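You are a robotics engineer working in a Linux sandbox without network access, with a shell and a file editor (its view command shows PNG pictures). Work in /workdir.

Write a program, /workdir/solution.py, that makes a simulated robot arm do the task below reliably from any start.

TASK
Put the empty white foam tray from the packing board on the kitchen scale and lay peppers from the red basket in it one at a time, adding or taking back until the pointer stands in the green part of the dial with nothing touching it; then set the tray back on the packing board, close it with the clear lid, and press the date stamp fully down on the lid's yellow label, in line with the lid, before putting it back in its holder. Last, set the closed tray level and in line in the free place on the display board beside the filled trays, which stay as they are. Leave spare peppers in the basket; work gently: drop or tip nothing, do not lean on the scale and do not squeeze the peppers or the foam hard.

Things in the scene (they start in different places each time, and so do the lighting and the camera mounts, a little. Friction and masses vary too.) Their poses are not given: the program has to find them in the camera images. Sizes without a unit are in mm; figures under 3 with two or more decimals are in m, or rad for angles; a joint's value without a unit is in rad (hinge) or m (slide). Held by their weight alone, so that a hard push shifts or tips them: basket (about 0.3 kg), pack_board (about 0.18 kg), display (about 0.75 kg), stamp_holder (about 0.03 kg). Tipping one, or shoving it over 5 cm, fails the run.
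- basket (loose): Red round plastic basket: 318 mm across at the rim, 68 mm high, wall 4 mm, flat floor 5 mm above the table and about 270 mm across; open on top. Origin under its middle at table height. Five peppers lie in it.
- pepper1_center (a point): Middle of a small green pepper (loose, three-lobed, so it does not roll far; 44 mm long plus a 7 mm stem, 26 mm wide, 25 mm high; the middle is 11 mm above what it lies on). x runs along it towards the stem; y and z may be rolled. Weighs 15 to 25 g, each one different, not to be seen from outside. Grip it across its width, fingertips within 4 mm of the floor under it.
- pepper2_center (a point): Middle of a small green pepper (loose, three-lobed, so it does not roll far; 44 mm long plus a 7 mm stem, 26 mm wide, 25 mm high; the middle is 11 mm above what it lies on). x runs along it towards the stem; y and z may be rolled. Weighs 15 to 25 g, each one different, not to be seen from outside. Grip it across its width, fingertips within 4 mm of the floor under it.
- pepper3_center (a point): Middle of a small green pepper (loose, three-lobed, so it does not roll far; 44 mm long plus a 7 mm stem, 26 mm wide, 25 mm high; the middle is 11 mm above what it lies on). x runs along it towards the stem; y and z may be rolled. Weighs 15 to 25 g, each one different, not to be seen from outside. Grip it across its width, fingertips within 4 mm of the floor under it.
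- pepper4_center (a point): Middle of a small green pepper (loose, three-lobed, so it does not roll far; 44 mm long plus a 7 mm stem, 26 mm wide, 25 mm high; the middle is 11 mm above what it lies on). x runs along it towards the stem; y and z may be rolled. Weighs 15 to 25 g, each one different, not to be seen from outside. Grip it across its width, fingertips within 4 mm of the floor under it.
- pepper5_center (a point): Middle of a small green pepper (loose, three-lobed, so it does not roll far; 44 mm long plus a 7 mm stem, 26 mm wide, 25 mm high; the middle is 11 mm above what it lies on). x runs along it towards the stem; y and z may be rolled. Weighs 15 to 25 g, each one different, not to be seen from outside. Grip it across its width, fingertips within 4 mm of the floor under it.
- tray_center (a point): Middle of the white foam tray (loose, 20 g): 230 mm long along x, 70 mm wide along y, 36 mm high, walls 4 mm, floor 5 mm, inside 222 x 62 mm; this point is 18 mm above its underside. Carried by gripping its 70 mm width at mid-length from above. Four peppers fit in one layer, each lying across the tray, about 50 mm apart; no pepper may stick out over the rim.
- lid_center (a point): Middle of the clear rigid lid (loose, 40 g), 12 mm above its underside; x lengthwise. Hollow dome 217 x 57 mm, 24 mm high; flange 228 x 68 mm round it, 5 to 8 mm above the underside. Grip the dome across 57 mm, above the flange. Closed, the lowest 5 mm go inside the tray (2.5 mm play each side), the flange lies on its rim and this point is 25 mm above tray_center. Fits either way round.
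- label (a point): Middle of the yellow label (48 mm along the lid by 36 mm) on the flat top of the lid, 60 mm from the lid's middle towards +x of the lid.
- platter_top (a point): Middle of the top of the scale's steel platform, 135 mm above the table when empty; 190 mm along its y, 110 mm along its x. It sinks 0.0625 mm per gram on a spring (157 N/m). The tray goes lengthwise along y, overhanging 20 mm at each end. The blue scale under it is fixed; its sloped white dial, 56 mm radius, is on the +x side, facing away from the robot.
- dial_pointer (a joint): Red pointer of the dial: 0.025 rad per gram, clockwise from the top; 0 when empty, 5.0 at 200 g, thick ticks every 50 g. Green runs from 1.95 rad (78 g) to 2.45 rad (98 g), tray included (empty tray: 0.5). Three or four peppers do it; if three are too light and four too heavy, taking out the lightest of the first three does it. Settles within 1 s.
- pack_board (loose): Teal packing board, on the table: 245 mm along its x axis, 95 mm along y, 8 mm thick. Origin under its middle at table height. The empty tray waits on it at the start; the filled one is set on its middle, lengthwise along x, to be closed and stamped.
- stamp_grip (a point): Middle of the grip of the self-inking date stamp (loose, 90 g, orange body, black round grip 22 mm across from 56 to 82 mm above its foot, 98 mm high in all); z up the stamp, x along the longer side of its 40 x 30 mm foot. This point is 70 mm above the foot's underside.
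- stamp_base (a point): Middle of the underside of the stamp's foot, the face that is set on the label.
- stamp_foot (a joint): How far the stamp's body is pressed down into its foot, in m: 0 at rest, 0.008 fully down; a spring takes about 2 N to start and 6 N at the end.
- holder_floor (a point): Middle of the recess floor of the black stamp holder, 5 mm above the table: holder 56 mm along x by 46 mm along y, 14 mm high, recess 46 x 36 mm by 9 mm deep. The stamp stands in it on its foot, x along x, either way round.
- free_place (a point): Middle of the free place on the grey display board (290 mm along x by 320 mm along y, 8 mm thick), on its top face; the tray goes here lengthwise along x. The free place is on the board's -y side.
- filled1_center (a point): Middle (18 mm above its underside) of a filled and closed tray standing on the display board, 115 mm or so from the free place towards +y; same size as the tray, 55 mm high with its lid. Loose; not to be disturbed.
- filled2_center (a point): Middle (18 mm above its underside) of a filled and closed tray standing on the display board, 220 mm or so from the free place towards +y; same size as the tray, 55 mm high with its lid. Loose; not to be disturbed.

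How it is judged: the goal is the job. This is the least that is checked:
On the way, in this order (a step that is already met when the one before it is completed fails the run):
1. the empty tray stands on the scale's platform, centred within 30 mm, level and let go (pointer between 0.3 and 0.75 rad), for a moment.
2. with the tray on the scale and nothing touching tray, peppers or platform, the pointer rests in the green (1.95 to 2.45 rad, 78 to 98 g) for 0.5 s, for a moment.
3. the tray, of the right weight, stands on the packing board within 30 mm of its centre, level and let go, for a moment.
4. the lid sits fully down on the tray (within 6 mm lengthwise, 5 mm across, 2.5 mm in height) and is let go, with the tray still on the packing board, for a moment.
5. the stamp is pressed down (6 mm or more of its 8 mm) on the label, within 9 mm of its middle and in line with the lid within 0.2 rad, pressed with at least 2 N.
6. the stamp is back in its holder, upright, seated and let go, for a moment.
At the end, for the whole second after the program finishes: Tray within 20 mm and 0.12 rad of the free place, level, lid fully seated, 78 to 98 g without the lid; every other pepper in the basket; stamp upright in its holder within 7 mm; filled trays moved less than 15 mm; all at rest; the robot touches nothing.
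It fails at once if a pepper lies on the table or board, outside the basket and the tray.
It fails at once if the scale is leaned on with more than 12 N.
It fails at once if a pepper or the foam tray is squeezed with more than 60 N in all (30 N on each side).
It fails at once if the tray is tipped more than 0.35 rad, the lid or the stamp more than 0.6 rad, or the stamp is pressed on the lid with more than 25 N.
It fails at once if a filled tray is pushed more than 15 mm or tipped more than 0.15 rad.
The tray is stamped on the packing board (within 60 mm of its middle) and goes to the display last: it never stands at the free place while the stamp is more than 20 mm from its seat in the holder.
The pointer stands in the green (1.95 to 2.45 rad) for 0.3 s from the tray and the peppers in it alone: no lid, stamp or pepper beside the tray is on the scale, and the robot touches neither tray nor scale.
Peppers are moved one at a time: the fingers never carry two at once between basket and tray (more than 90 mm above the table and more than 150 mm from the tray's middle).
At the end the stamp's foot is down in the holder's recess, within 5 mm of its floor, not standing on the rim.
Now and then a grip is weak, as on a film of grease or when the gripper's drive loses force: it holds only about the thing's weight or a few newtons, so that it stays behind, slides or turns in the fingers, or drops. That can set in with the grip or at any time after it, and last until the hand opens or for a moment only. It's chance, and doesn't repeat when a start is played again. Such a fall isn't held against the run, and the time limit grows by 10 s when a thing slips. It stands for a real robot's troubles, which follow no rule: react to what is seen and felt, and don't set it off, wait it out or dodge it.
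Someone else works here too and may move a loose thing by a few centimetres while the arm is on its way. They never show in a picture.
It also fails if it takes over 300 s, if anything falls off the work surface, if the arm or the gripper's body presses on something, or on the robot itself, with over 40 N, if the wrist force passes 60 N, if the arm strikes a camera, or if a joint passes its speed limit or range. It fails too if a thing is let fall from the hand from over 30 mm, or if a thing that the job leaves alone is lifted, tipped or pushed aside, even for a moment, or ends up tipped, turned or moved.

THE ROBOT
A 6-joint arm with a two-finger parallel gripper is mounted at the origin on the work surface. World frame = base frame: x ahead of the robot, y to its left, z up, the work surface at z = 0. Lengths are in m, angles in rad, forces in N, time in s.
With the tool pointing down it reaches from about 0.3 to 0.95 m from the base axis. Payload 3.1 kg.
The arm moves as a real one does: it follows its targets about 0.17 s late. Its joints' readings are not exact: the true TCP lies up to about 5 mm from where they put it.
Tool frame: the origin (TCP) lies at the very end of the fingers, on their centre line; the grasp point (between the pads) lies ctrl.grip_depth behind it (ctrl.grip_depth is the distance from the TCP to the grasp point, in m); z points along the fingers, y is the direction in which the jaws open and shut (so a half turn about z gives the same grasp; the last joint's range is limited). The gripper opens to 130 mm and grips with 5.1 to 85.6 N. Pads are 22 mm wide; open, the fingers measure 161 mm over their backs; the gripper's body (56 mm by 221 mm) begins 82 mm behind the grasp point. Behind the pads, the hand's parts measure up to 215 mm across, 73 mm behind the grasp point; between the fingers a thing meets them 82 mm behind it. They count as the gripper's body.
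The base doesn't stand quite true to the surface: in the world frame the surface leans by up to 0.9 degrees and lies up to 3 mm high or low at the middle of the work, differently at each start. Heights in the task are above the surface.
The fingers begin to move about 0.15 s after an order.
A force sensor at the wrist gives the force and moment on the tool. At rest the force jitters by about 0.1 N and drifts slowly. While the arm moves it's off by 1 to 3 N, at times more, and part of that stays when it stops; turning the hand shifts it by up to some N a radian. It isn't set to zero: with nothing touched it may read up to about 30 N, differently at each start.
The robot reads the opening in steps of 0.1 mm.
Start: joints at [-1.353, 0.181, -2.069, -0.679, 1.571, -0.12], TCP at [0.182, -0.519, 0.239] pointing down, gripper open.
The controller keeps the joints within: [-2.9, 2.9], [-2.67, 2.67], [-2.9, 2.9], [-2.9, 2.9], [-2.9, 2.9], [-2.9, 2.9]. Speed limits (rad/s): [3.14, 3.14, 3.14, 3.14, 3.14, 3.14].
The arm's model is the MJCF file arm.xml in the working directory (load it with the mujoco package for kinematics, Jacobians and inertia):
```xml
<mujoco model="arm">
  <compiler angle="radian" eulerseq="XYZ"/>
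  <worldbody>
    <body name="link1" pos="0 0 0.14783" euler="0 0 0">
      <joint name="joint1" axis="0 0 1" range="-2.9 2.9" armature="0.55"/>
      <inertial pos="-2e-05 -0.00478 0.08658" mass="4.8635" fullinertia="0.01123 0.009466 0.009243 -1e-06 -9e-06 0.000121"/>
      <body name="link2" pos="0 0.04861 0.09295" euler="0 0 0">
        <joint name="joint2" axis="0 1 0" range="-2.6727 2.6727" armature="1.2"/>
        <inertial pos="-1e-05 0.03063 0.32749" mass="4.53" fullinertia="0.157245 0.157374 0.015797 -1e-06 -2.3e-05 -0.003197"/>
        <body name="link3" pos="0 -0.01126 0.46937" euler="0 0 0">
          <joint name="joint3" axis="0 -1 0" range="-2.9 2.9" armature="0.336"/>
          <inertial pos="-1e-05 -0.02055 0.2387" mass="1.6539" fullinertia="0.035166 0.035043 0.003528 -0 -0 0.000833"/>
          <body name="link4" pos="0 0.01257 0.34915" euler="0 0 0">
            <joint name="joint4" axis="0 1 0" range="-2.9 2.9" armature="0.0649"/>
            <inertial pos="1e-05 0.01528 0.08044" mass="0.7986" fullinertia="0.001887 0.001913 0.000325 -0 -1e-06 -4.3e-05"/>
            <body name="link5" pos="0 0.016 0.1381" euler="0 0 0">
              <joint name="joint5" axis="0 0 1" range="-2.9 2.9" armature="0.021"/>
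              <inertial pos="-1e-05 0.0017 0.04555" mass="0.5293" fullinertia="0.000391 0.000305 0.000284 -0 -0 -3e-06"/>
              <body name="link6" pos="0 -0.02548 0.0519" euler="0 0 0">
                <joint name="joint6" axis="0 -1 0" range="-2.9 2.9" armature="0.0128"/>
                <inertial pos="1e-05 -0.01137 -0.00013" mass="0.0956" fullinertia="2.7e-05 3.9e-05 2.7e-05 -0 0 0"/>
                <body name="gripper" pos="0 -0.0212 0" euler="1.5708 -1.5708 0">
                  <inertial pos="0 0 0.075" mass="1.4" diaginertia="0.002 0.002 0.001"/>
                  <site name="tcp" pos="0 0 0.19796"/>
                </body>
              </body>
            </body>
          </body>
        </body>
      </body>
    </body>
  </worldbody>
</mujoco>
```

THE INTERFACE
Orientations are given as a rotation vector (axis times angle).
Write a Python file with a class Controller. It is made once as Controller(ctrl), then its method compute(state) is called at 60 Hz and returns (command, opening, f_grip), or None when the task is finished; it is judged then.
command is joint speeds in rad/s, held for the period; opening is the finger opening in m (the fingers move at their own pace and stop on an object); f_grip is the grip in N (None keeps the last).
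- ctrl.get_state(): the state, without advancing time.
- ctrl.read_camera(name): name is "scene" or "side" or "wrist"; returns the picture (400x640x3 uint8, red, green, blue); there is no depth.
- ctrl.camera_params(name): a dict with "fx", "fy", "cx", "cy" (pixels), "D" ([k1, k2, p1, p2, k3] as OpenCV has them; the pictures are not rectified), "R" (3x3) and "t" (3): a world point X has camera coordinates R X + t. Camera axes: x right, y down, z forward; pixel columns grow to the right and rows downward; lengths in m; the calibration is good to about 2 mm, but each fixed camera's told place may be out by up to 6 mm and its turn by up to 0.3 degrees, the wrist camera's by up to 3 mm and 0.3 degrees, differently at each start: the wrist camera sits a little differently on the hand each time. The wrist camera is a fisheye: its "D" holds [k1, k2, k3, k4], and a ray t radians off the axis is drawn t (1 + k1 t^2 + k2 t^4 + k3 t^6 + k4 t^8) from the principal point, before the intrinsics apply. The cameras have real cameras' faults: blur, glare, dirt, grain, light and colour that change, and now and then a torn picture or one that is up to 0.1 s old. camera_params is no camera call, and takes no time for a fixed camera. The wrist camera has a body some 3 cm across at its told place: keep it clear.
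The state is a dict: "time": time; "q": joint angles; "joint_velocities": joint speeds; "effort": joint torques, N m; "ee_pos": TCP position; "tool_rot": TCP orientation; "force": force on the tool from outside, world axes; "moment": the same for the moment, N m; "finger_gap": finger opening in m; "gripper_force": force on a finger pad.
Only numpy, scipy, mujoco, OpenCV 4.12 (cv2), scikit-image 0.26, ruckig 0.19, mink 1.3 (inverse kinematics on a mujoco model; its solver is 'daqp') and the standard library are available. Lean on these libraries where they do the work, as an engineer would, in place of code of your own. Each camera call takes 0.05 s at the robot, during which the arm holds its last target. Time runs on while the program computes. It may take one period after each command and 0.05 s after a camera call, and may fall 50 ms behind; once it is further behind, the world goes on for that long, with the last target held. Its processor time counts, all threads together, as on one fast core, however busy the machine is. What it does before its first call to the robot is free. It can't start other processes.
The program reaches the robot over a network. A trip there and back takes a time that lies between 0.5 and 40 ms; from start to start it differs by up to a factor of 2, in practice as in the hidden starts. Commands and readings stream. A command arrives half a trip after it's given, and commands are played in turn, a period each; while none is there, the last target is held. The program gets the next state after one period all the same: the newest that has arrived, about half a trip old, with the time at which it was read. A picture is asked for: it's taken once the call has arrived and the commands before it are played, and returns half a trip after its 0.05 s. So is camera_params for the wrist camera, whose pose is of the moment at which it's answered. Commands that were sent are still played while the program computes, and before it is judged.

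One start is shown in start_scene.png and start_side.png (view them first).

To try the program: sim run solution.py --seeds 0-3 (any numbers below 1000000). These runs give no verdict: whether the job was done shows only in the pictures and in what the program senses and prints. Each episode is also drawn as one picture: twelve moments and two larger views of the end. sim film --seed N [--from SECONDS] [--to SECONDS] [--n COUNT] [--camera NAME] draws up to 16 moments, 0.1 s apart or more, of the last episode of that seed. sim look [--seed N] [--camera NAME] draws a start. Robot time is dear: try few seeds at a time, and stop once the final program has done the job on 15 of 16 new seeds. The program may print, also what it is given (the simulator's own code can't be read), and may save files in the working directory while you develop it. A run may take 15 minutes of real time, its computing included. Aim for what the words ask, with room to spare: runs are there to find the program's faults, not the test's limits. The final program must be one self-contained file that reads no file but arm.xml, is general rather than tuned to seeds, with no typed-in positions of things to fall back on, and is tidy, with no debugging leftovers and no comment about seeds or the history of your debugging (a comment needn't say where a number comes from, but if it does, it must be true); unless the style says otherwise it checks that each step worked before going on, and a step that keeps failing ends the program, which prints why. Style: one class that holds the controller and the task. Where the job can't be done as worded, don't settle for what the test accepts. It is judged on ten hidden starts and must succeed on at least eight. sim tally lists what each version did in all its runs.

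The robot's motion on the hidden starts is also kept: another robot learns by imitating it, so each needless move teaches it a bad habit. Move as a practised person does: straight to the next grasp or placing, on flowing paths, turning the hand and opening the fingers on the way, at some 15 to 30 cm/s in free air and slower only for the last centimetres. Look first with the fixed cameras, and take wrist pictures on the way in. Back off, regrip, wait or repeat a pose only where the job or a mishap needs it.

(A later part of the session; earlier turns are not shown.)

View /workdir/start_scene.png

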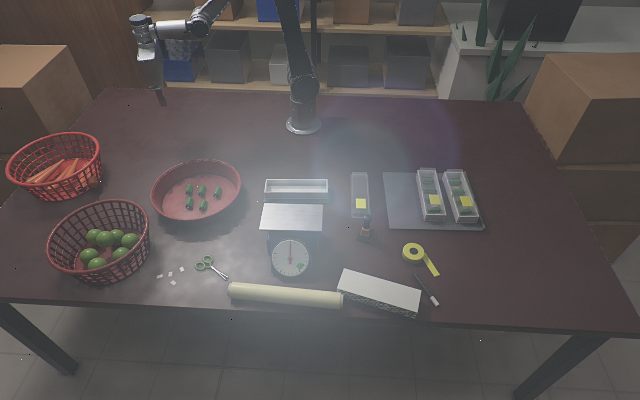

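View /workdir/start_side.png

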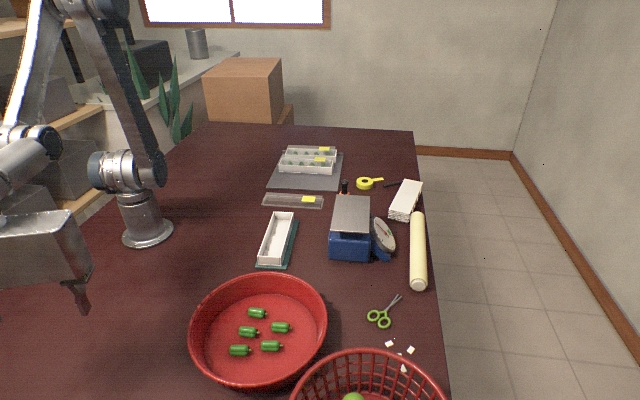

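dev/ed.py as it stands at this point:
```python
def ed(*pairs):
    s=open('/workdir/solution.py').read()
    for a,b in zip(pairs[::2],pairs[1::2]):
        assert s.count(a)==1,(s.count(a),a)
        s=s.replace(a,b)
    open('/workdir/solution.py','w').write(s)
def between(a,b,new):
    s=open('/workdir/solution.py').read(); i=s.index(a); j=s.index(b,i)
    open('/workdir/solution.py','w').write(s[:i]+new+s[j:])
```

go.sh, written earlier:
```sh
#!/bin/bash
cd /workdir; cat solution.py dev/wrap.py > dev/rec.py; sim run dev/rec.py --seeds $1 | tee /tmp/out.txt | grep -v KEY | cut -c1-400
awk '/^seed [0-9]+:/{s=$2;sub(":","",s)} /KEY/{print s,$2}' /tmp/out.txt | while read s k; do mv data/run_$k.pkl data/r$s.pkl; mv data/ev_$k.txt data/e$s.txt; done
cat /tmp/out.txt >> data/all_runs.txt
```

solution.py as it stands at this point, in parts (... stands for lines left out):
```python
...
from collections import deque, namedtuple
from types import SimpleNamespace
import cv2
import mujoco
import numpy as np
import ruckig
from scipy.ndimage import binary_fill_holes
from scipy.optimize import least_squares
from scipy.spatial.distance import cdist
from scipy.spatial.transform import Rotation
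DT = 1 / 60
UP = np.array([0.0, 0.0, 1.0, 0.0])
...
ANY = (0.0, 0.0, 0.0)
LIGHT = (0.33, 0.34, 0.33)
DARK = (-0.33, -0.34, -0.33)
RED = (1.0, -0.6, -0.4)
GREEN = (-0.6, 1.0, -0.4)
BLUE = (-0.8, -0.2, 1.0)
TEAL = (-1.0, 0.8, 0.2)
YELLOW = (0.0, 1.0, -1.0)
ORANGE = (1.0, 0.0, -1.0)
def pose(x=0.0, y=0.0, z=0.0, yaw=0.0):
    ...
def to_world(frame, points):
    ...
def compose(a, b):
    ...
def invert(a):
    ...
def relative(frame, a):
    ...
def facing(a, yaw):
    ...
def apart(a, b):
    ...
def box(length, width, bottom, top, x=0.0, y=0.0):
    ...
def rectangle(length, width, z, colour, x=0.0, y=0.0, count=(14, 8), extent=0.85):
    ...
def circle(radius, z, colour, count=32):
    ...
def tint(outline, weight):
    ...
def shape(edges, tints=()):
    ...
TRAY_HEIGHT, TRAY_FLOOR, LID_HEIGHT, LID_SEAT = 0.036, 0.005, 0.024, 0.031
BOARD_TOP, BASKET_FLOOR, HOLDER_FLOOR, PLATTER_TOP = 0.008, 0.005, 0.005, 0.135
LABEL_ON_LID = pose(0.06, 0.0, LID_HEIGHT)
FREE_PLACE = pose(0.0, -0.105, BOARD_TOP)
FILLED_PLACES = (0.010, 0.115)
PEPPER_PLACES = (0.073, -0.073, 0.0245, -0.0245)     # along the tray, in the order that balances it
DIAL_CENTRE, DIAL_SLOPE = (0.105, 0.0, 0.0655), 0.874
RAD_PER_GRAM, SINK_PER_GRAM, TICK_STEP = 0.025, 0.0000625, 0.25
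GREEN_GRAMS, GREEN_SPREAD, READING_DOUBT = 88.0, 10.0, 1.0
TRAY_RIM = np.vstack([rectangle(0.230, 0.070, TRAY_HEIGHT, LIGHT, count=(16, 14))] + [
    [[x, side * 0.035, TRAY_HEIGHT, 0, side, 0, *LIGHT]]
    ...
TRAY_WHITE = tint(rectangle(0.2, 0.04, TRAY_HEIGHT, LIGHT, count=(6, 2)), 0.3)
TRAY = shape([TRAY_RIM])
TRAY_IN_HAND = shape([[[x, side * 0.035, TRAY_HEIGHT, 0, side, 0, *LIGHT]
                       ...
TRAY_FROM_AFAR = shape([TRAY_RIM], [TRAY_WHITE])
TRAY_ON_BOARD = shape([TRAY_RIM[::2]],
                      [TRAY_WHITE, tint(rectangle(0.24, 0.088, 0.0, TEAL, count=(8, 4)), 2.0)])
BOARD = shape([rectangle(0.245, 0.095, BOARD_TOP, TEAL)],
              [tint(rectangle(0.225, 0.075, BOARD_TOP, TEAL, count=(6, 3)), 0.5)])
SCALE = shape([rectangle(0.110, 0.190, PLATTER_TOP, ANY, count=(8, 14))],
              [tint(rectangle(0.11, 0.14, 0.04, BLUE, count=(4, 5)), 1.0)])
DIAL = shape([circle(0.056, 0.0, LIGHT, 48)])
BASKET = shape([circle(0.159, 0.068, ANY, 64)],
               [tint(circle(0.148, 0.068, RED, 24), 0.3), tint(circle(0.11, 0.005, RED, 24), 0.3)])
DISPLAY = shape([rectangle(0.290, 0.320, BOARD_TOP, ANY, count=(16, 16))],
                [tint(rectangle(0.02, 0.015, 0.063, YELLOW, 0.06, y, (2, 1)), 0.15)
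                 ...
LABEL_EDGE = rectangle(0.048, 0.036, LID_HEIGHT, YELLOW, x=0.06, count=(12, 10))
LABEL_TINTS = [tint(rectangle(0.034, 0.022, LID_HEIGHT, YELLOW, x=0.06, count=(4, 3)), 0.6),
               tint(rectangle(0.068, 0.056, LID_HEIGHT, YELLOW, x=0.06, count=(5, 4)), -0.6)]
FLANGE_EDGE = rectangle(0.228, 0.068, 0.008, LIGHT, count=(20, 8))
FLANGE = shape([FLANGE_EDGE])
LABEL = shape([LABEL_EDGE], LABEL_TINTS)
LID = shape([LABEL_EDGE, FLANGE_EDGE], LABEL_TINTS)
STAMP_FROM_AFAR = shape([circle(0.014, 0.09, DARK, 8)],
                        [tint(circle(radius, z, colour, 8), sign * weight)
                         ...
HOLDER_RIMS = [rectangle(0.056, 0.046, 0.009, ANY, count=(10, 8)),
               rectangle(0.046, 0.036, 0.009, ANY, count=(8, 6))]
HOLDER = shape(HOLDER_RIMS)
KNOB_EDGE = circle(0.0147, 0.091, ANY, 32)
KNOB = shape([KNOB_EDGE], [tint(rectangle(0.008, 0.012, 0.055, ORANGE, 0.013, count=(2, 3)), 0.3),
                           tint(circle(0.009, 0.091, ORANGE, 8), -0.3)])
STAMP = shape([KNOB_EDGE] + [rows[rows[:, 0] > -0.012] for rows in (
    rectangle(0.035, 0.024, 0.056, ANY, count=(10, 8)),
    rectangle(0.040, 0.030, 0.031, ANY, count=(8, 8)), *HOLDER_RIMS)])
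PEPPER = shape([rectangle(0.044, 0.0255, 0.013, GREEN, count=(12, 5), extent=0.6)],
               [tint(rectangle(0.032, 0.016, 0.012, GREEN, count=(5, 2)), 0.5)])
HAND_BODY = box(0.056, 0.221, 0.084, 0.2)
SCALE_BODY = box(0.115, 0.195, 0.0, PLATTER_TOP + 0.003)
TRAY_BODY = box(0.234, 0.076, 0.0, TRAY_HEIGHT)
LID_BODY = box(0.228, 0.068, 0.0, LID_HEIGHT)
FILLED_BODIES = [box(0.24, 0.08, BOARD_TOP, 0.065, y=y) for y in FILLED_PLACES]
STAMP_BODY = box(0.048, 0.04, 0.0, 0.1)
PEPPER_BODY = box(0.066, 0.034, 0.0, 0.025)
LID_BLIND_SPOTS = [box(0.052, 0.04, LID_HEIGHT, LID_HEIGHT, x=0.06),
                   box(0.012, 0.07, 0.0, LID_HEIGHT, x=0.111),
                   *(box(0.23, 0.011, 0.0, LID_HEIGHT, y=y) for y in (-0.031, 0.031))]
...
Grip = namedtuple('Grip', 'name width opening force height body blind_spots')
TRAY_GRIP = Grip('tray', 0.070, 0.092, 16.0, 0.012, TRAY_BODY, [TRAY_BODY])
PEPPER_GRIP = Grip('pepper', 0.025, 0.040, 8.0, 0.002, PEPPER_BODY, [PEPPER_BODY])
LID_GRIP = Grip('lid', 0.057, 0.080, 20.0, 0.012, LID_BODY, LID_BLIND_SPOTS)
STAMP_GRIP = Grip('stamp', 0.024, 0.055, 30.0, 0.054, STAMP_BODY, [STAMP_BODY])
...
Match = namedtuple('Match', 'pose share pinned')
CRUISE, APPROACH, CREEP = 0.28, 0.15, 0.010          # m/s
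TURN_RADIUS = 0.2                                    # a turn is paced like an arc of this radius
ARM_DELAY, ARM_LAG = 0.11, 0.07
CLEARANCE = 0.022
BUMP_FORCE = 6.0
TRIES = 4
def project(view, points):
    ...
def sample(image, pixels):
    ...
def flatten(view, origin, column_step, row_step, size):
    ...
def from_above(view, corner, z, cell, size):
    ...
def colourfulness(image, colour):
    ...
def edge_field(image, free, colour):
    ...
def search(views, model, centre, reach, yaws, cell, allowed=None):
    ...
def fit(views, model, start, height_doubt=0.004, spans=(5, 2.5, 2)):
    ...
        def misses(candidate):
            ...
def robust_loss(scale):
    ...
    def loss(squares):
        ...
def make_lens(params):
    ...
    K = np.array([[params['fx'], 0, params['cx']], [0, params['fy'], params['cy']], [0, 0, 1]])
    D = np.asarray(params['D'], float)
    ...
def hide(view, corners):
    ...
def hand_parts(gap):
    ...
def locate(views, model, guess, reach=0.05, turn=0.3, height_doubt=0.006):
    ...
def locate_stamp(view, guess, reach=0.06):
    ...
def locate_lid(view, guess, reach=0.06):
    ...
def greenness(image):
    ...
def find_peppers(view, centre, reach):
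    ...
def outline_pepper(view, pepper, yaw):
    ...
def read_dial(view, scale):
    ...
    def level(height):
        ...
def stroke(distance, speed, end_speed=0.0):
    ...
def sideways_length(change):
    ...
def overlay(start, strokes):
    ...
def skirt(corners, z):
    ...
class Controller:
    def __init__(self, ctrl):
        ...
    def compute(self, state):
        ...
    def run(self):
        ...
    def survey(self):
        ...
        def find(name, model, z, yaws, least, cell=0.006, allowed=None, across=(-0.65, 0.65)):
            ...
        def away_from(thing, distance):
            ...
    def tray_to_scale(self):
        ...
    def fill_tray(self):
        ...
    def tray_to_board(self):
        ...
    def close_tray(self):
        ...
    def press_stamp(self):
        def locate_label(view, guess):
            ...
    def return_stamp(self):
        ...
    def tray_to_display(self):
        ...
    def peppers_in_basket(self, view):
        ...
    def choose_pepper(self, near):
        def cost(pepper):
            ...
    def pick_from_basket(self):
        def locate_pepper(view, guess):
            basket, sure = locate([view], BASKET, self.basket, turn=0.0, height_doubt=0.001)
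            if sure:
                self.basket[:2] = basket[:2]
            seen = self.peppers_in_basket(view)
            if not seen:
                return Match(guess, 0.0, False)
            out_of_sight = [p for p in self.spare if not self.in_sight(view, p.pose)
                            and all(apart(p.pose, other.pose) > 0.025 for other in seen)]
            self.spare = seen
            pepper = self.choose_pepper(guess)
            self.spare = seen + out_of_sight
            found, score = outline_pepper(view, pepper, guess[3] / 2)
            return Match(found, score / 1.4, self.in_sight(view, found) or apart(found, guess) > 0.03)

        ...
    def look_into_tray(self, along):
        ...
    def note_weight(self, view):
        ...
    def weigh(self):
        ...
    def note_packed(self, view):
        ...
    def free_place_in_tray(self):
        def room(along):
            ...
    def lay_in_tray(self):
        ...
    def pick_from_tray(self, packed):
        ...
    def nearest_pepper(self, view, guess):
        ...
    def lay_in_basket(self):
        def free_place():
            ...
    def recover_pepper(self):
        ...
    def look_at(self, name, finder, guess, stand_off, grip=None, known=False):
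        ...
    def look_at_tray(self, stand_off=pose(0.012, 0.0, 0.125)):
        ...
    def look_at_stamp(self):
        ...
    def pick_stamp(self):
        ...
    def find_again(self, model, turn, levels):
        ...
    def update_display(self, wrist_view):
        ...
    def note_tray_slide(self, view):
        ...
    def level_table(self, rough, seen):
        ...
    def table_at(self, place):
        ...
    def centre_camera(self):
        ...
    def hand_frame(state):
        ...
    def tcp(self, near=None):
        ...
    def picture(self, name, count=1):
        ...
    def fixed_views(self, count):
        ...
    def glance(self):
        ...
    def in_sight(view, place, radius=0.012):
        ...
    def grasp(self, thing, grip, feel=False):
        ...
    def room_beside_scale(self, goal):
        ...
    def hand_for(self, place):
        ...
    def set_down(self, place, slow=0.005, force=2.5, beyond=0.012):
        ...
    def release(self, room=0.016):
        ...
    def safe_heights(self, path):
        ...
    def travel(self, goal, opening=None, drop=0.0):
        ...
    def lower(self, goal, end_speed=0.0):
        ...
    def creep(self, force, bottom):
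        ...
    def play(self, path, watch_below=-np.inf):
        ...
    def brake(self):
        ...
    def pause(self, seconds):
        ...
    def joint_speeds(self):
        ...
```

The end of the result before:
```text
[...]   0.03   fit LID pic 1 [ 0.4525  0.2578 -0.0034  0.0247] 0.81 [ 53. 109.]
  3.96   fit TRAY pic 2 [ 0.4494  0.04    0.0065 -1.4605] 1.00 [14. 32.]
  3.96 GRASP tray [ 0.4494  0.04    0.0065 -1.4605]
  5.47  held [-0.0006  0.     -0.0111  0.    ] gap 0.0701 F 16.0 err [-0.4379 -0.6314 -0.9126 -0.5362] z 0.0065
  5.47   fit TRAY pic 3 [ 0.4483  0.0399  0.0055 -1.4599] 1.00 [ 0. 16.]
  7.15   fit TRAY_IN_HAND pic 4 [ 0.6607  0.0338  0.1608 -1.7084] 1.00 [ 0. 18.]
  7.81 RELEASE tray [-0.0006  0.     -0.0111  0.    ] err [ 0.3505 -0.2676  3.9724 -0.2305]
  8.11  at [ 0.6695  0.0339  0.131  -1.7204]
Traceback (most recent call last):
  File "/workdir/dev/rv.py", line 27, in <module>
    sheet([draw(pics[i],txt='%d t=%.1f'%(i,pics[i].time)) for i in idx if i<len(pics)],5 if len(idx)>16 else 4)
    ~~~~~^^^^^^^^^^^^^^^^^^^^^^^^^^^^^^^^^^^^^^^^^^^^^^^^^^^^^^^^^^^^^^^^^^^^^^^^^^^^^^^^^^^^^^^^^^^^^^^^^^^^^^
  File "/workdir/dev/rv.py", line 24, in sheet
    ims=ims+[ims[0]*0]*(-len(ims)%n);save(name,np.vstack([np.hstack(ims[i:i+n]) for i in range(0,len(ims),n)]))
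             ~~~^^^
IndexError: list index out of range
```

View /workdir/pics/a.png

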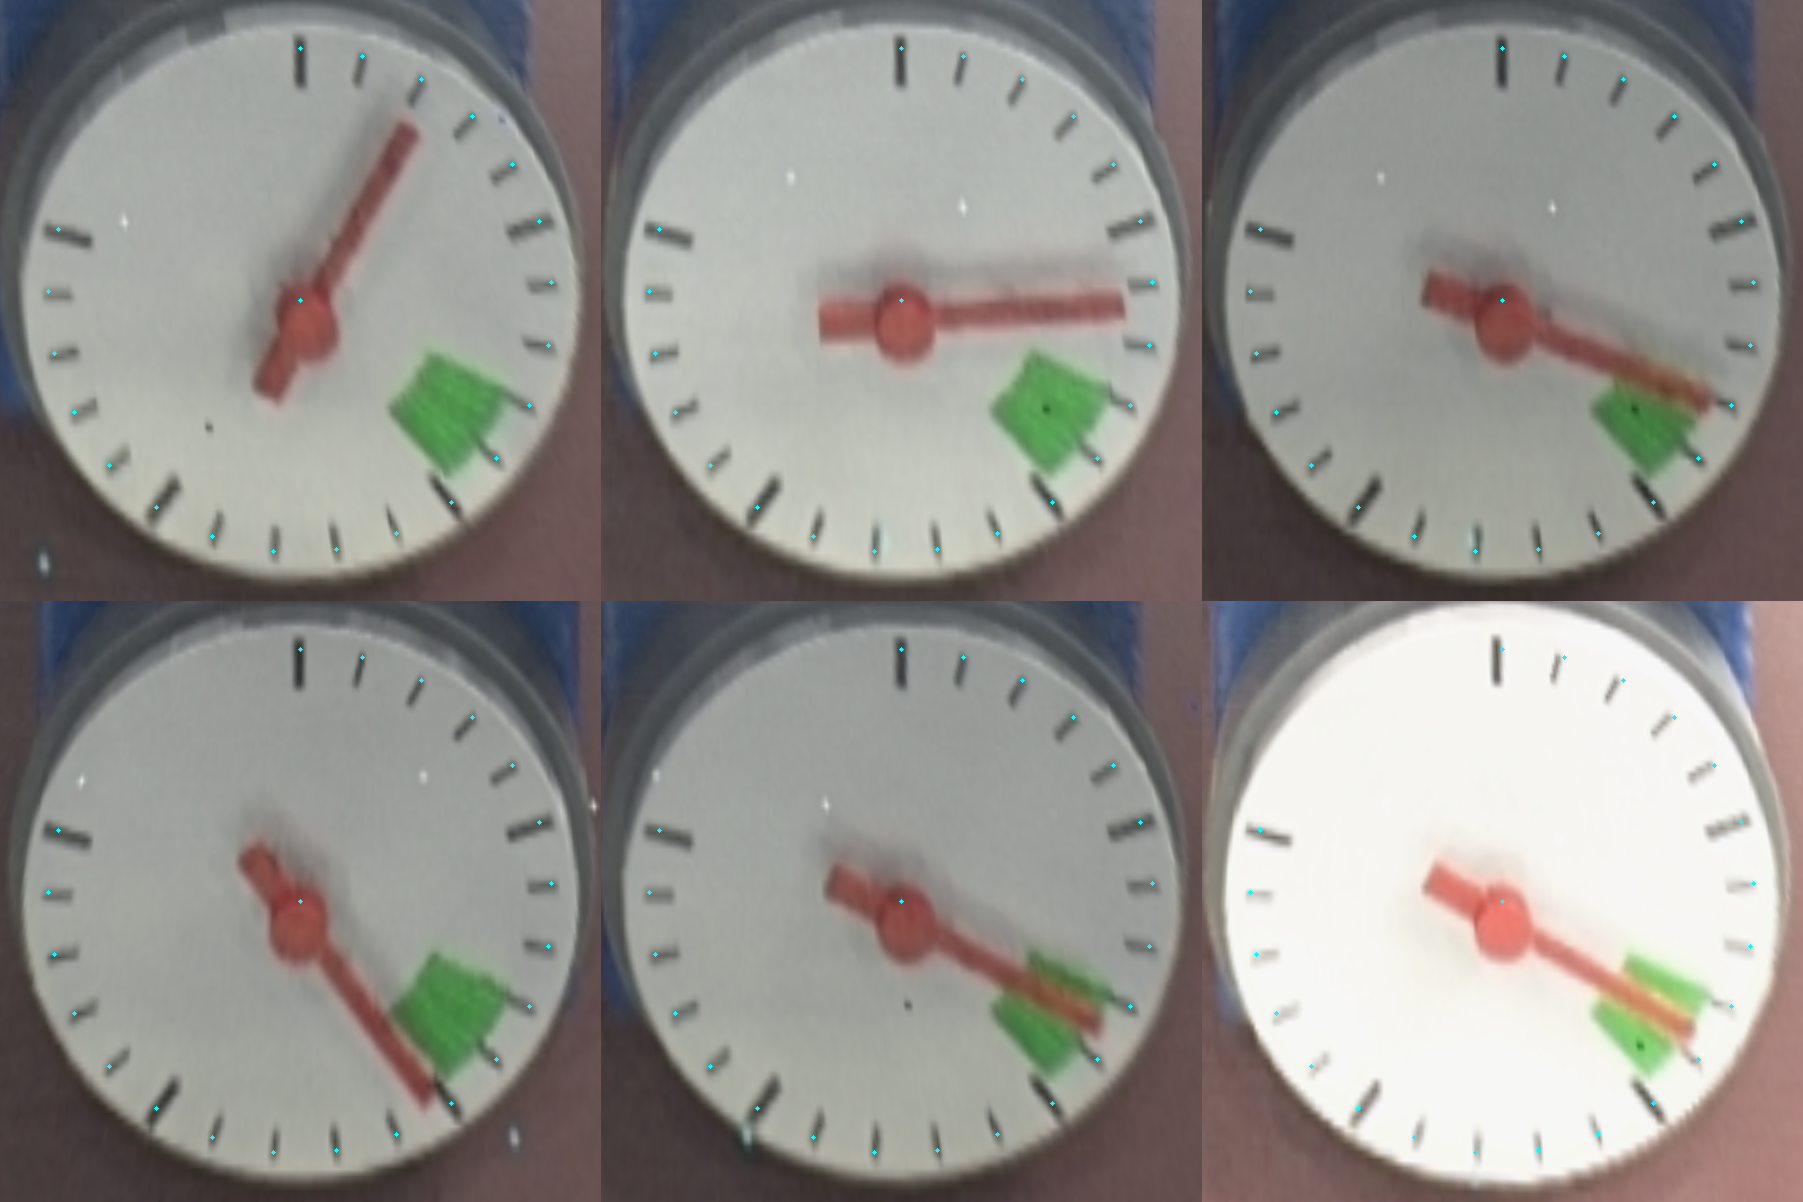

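```bash
cd /workdir/dev; python - <<'E'
from ed import *
ed("""            basket, sure = locate([view], BASKET, self.basket, turn=0.0, height_doubt=0.001)
            if sure:
                self.basket[:2] = basket[:2]
""","""            basket = locate([view], BASKET, self.basket, turn=0.0)
            if basket.pinned and basket.share > 0.75:
                self.basket[:2] = basket.pose[:2]
""")
E
grep -n "sure\b" ../solution.py; ./go.sh 2; cat ../data/e2.txt | grep -vE "search|fit DIAL|BASKET|PEPPER"; python rv.py 2 "[i for i in range(len(pics)) if pics[i].time>30]"
```

View /workdir/pics/a.png

```text
912:        """Come to a stand-off from where a thing should be and measure it with the wrist camera.
seed 2: ran (82.58 s, 0.41 s of it while the program computed)
  peaks (forces smoothed over 0.04 s; joint_speed as a share of its limit): {'wrist_N': 13.07, 'joint_speed': 0.44}; upsets: ['lid was moved 19 mm at 50.9 s']
  printed:
    27.0 s, weighing out the peppers: the pepper slipped from the fingers
    Done: 94.6 g with 4 peppers, closed, stamped and on display.
seed 2 drawn, picture: /workdir/pics/film_19_2.png
1 run
  0.03   fit SCALE pic 1 [ 0.669   0.0341  0.0001 -0.1494] 0.88 [53. 24.]
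  0.03   fit DISPLAY pic 1 [0.4436 0.5117 0.0004 0.0265] 0.83 [50. 56.]
  0.03   fit TRAY_ON_BOARD pic 1 [ 0.4531  0.0424  0.0063 -1.4636] 0.89 [21. 41.]
  0.03   fit LID pic 1 [ 0.4525  0.2578 -0.0034  0.0247] 0.81 [ 53. 109.]
  3.68   fit TRAY pic 2 [ 0.4493  0.0401  0.0063 -1.4604] 1.00 [14. 32.]
  3.68 GRASP tray [ 0.4493  0.0401  0.0063 -1.4604]
  5.21  held [-0.0006  0.     -0.0111  0.    ] gap 0.0701 F 16.0 err [-0.493  -0.6832 -0.9061 -0.6741] z 0.0063
  5.21   fit TRAY pic 3 [ 0.4482  0.0399  0.0056 -1.46  ] 1.00 [ 0. 16.]
  6.89   fit TRAY_IN_HAND pic 4 [ 0.6608  0.0337  0.1565 -1.714 ] 1.00 [ 0. 18.]
  7.52 RELEASE tray [-0.0006  0.     -0.0158  0.    ] err [ 0.5092 -0.2632  3.9875 -0.2335]
  7.82  at [ 0.6695  0.0339  0.1308 -1.7204]
 10.15 GRASP pepper [ 0.5004 -0.2683  0.0008 -0.6302]
 11.70  creep (2.0, np.float64(-0.012186150859276696)) True went 4.7 err [-0.4767  0.3938 -1.4297 -1.0245]
 12.28  held [ 0.0011  0.     -0.0021  0.    ] gap 0.0250 F 7.8 err [-0.9622  0.4962 -0.9391 -1.0842] z 0.0031
 14.15   fit TRAY pic 6 [ 0.667   0.0322  0.1357 -1.7225] 1.00 [22. 28.]
 14.15   DIAL 18.83
 14.93 RELEASE pepper [ 0.0011  0.     -0.0021  0.    ] err [0.3668 1.8141 4.7375 2.4218]
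 15.24  at [ 0.6566 -0.039   0.1407 -0.1503]
 17.39 GRASP pepper [ 0.5559 -0.3217  0.0031 -0.2949]
 18.78  held [-0.0001 -0.     -0.0014  0.    ] gap 0.0249 F 8.0 err [ 0.3077  0.5851 -0.5537 -0.6692] z 0.0031
 21.23   fit TRAY pic 8 [ 0.6671  0.0327  0.1325 -1.7217] 0.91 [23. 28.]
 21.23   DIAL 34.62
 22.07 RELEASE pepper [-0.0001 -0.     -0.0014  0.    ] err [0.5815 0.5736 5.1253 1.0059]
 22.38  at [ 0.6788  0.1056  0.138  -0.1496]
 25.15 GRASP pepper [ 0.4783 -0.3182  0.0031 -0.6534]
 26.56  held [ 0.0003 -0.     -0.0013  0.    ] gap 0.0249 F 8.0 err [ 0.1438  0.6972 -0.7225 -2.6614] z 0.0031
 27.98 GRASP pepper [ 0.4793 -0.3179  0.0031 -0.726 ]
 29.39  held [-0.0001 -0.     -0.0027 -0.    ] gap 0.0249 F 8.0 err [1.1694 1.1622 0.6548 1.7588] z 0.0031
 31.59   fit TRAY pic 11 [ 0.6669  0.0331  0.1325 -1.7206] 0.93 [28. 24.]
 31.59   DIAL 54.74
 32.38 RELEASE pepper [-0.0001 -0.     -0.0027 -0.    ] err [0.8876 0.5022 5.3587 1.0044]
 32.70  at [ 0.6643  0.0093  0.1383 -0.1488]
 33.60   fit TRAY pic 12 [ 0.6671  0.0332  0.1315 -1.7209] 0.94 [28. 22.]
 33.60   DIAL 71.29
 33.91   DIAL 71.08
 36.11 GRASP pepper [ 0.538  -0.3748  0.0031 -0.2941]
 37.52  held [-0.0001 -0.     -0.0012  0.    ] gap 0.0249 F 8.0 err [ 0.2685  0.5624 -0.7771 -0.1046] z 0.0031
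 40.00   fit TRAY pic 15 [ 0.6674  0.0337  0.1309 -1.72  ] 0.94 [28. 30.]
 40.00   DIAL 71.11
 40.81 RELEASE pepper [-0.0001 -0.     -0.0012  0.    ] err [0.6829 0.4713 5.3286 1.188 ]
 41.12  at [ 0.6719  0.0584  0.1364 -0.1477]
 42.04   fit TRAY pic 16 [ 0.667   0.0332  0.1293 -1.7206] 0.96 [27. 24.]
 42.04   DIAL 94.57
 42.35   DIAL 94.62
 44.27   fit TRAY pic 18 [ 0.6693  0.0341  0.1299 -1.7235] 0.89 [14. 27.]
 44.27   fit BOARD pic 18 [ 0.4497  0.0385 -0.0012 -1.4749] 0.98 [14. 26.]
 44.27 GRASP tray [ 0.6693  0.0341  0.1299 -1.7235]
 45.79  held [ 0.0002  0.     -0.0115  0.    ] gap 0.0699 F 16.0 err [-0.4142  0.2584 -0.5076 -0.6388] z 0.1299
 48.58  creep (2.5, np.float64(0.006335458886321591)) True went 4.8 err [-0.1482 -0.2086 -0.8806 -0.5082]
 48.58 RELEASE tray [ 0.0002  0.     -0.0115  0.    ] err [-0.1482 -0.2086 -0.8806 -0.5082]
 48.88  at [ 0.4491  0.0383  0.0066 -1.4756]
 50.04   fit TRAY pic 19 [ 0.4496  0.0384  0.0076 -1.474 ] 1.00 [14. 32.]
 51.90   fit LID pic 20 [0.4657 0.2458 0.0044 0.0338] 1.00 [28. 60.]
 51.90   fit FLANGE pic 20 [0.4657 0.2458 0.0037 0.0339] 1.00 [ 8. 36.]
 51.90   fit LID pic 20 [0.4657 0.2458 0.0037 0.0339] 0.99 [28. 59.]
 51.90 GRASP lid [0.4657 0.2458 0.0037 0.0339]
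 53.27  held [-0.0001 -0.     -0.0118 -0.    ] gap 0.0569 F 20.0 err [ 0.1151  0.1963 -0.211   0.3762] z 0.0037
 55.29   fit TRAY pic 21 [ 0.4495  0.0386  0.0082 -1.4749] 1.00 [14. 22.]
 55.29   fit LABEL pic 21 [ 0.4498  0.0377  0.1868 -1.4775] 0.95 [18. 24.]
 57.69  creep (3.5, np.float64(0.039012130324496644)) True went 8.9 err [ 0.4127 -0.0213 -0.4966  4.01  ]
 57.69 RELEASE lid [-0.      0.0001 -0.0118 -0.    ] err [ 0.4127 -0.0213 -0.4966  4.01  ]
 57.99  at [ 0.4494  0.0385  0.0398 -1.4719]
 59.04   fit TRAY pic 22 [ 0.4496  0.0385  0.0074 -1.4744] 1.00 [14. 32.]
 59.04   fit LABEL pic 22 [ 0.4494  0.0385  0.0386 -1.4601] 0.57 [12. 13.]
 60.90   fit KNOB pic 23 [0.6279 0.269  0.0087 0.0281] 0.91 [16. 13.]
 60.90   fit STAMP pic 23 [ 0.6303  0.2712  0.0106 -0.2012] 0.51 [33. 27.]
 60.90 GRASP stamp [ 0.6279  0.269   0.0087 -0.2012]
 62.32  held [-0.0003 -0.     -0.0537 -0.    ] gap 0.0222 F 28.0 err [ 0.3784  0.162  -0.2548  0.1196] z 0.0087
 64.32   fit LABEL pic 24 [ 0.4511  0.0383  0.0386 -1.4838] 0.79 [10. 17.]
 66.89  creep (8.5, np.float64(0.10038897211706034)) True went 13.6 err [ 0.2824 -0.5029 -0.4879  0.8381]
 69.28   fit HOLDER pic 25 [ 0.6284  0.2714  0.0087 -0.1813] 0.91 [13. 30.]
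 71.80  creep (2.5, np.float64(0.05044800647178854)) True went 11.8 err [ 0.432  -0.0215 -0.4031 -0.2187]
 71.80 RELEASE stamp [-0.0003 -0.     -0.0537 -0.    ] err [ 0.432  -0.0215 -0.4031 -0.2187]
 72.10  at [ 0.6283  0.2691  0.0082 -0.2015]
 74.30   fit TRAY pic 26 [ 0.4496  0.0385  0.0073 -1.4736] 1.00 [14. 32.]
 74.30 GRASP tray [ 0.4496  0.0385  0.0073 -1.4736]
 75.83  held [ 0.0005  0.     -0.0123 -0.    ] gap 0.0699 F 16.0 err [-0.1748  0.5255  0.346   0.9476] z 0.0073
 77.92   fit TRAY_IN_HAND pic 27 [0.4466 0.3649 0.1082 0.0223] 1.00 [ 0. 18.]
 77.92   fit DISPLAY pic 29 [0.4434 0.5031 0.0037 0.048 ] 0.88 [40. 16.]
 77.92   fit DISPLAY pic 29 [0.4426 0.503  0.0037 0.0569] 0.33 [2. 0.]
 79.78  creep (2.5, np.float64(0.011996097056615102)) True went 5.5 err [ 0.6628  0.4508 -0.1883 -1.0687]
 79.78 RELEASE tray [ 0.0005  0.     -0.0123 -0.    ] err [ 0.6628  0.4508 -0.1883 -1.0687]
 80.08  at [0.4492 0.3982 0.0115 0.0555]
 81.22   fit TRAY pic 30 [0.45   0.3988 0.0123 0.0557] 0.96 [14. 30.]
```

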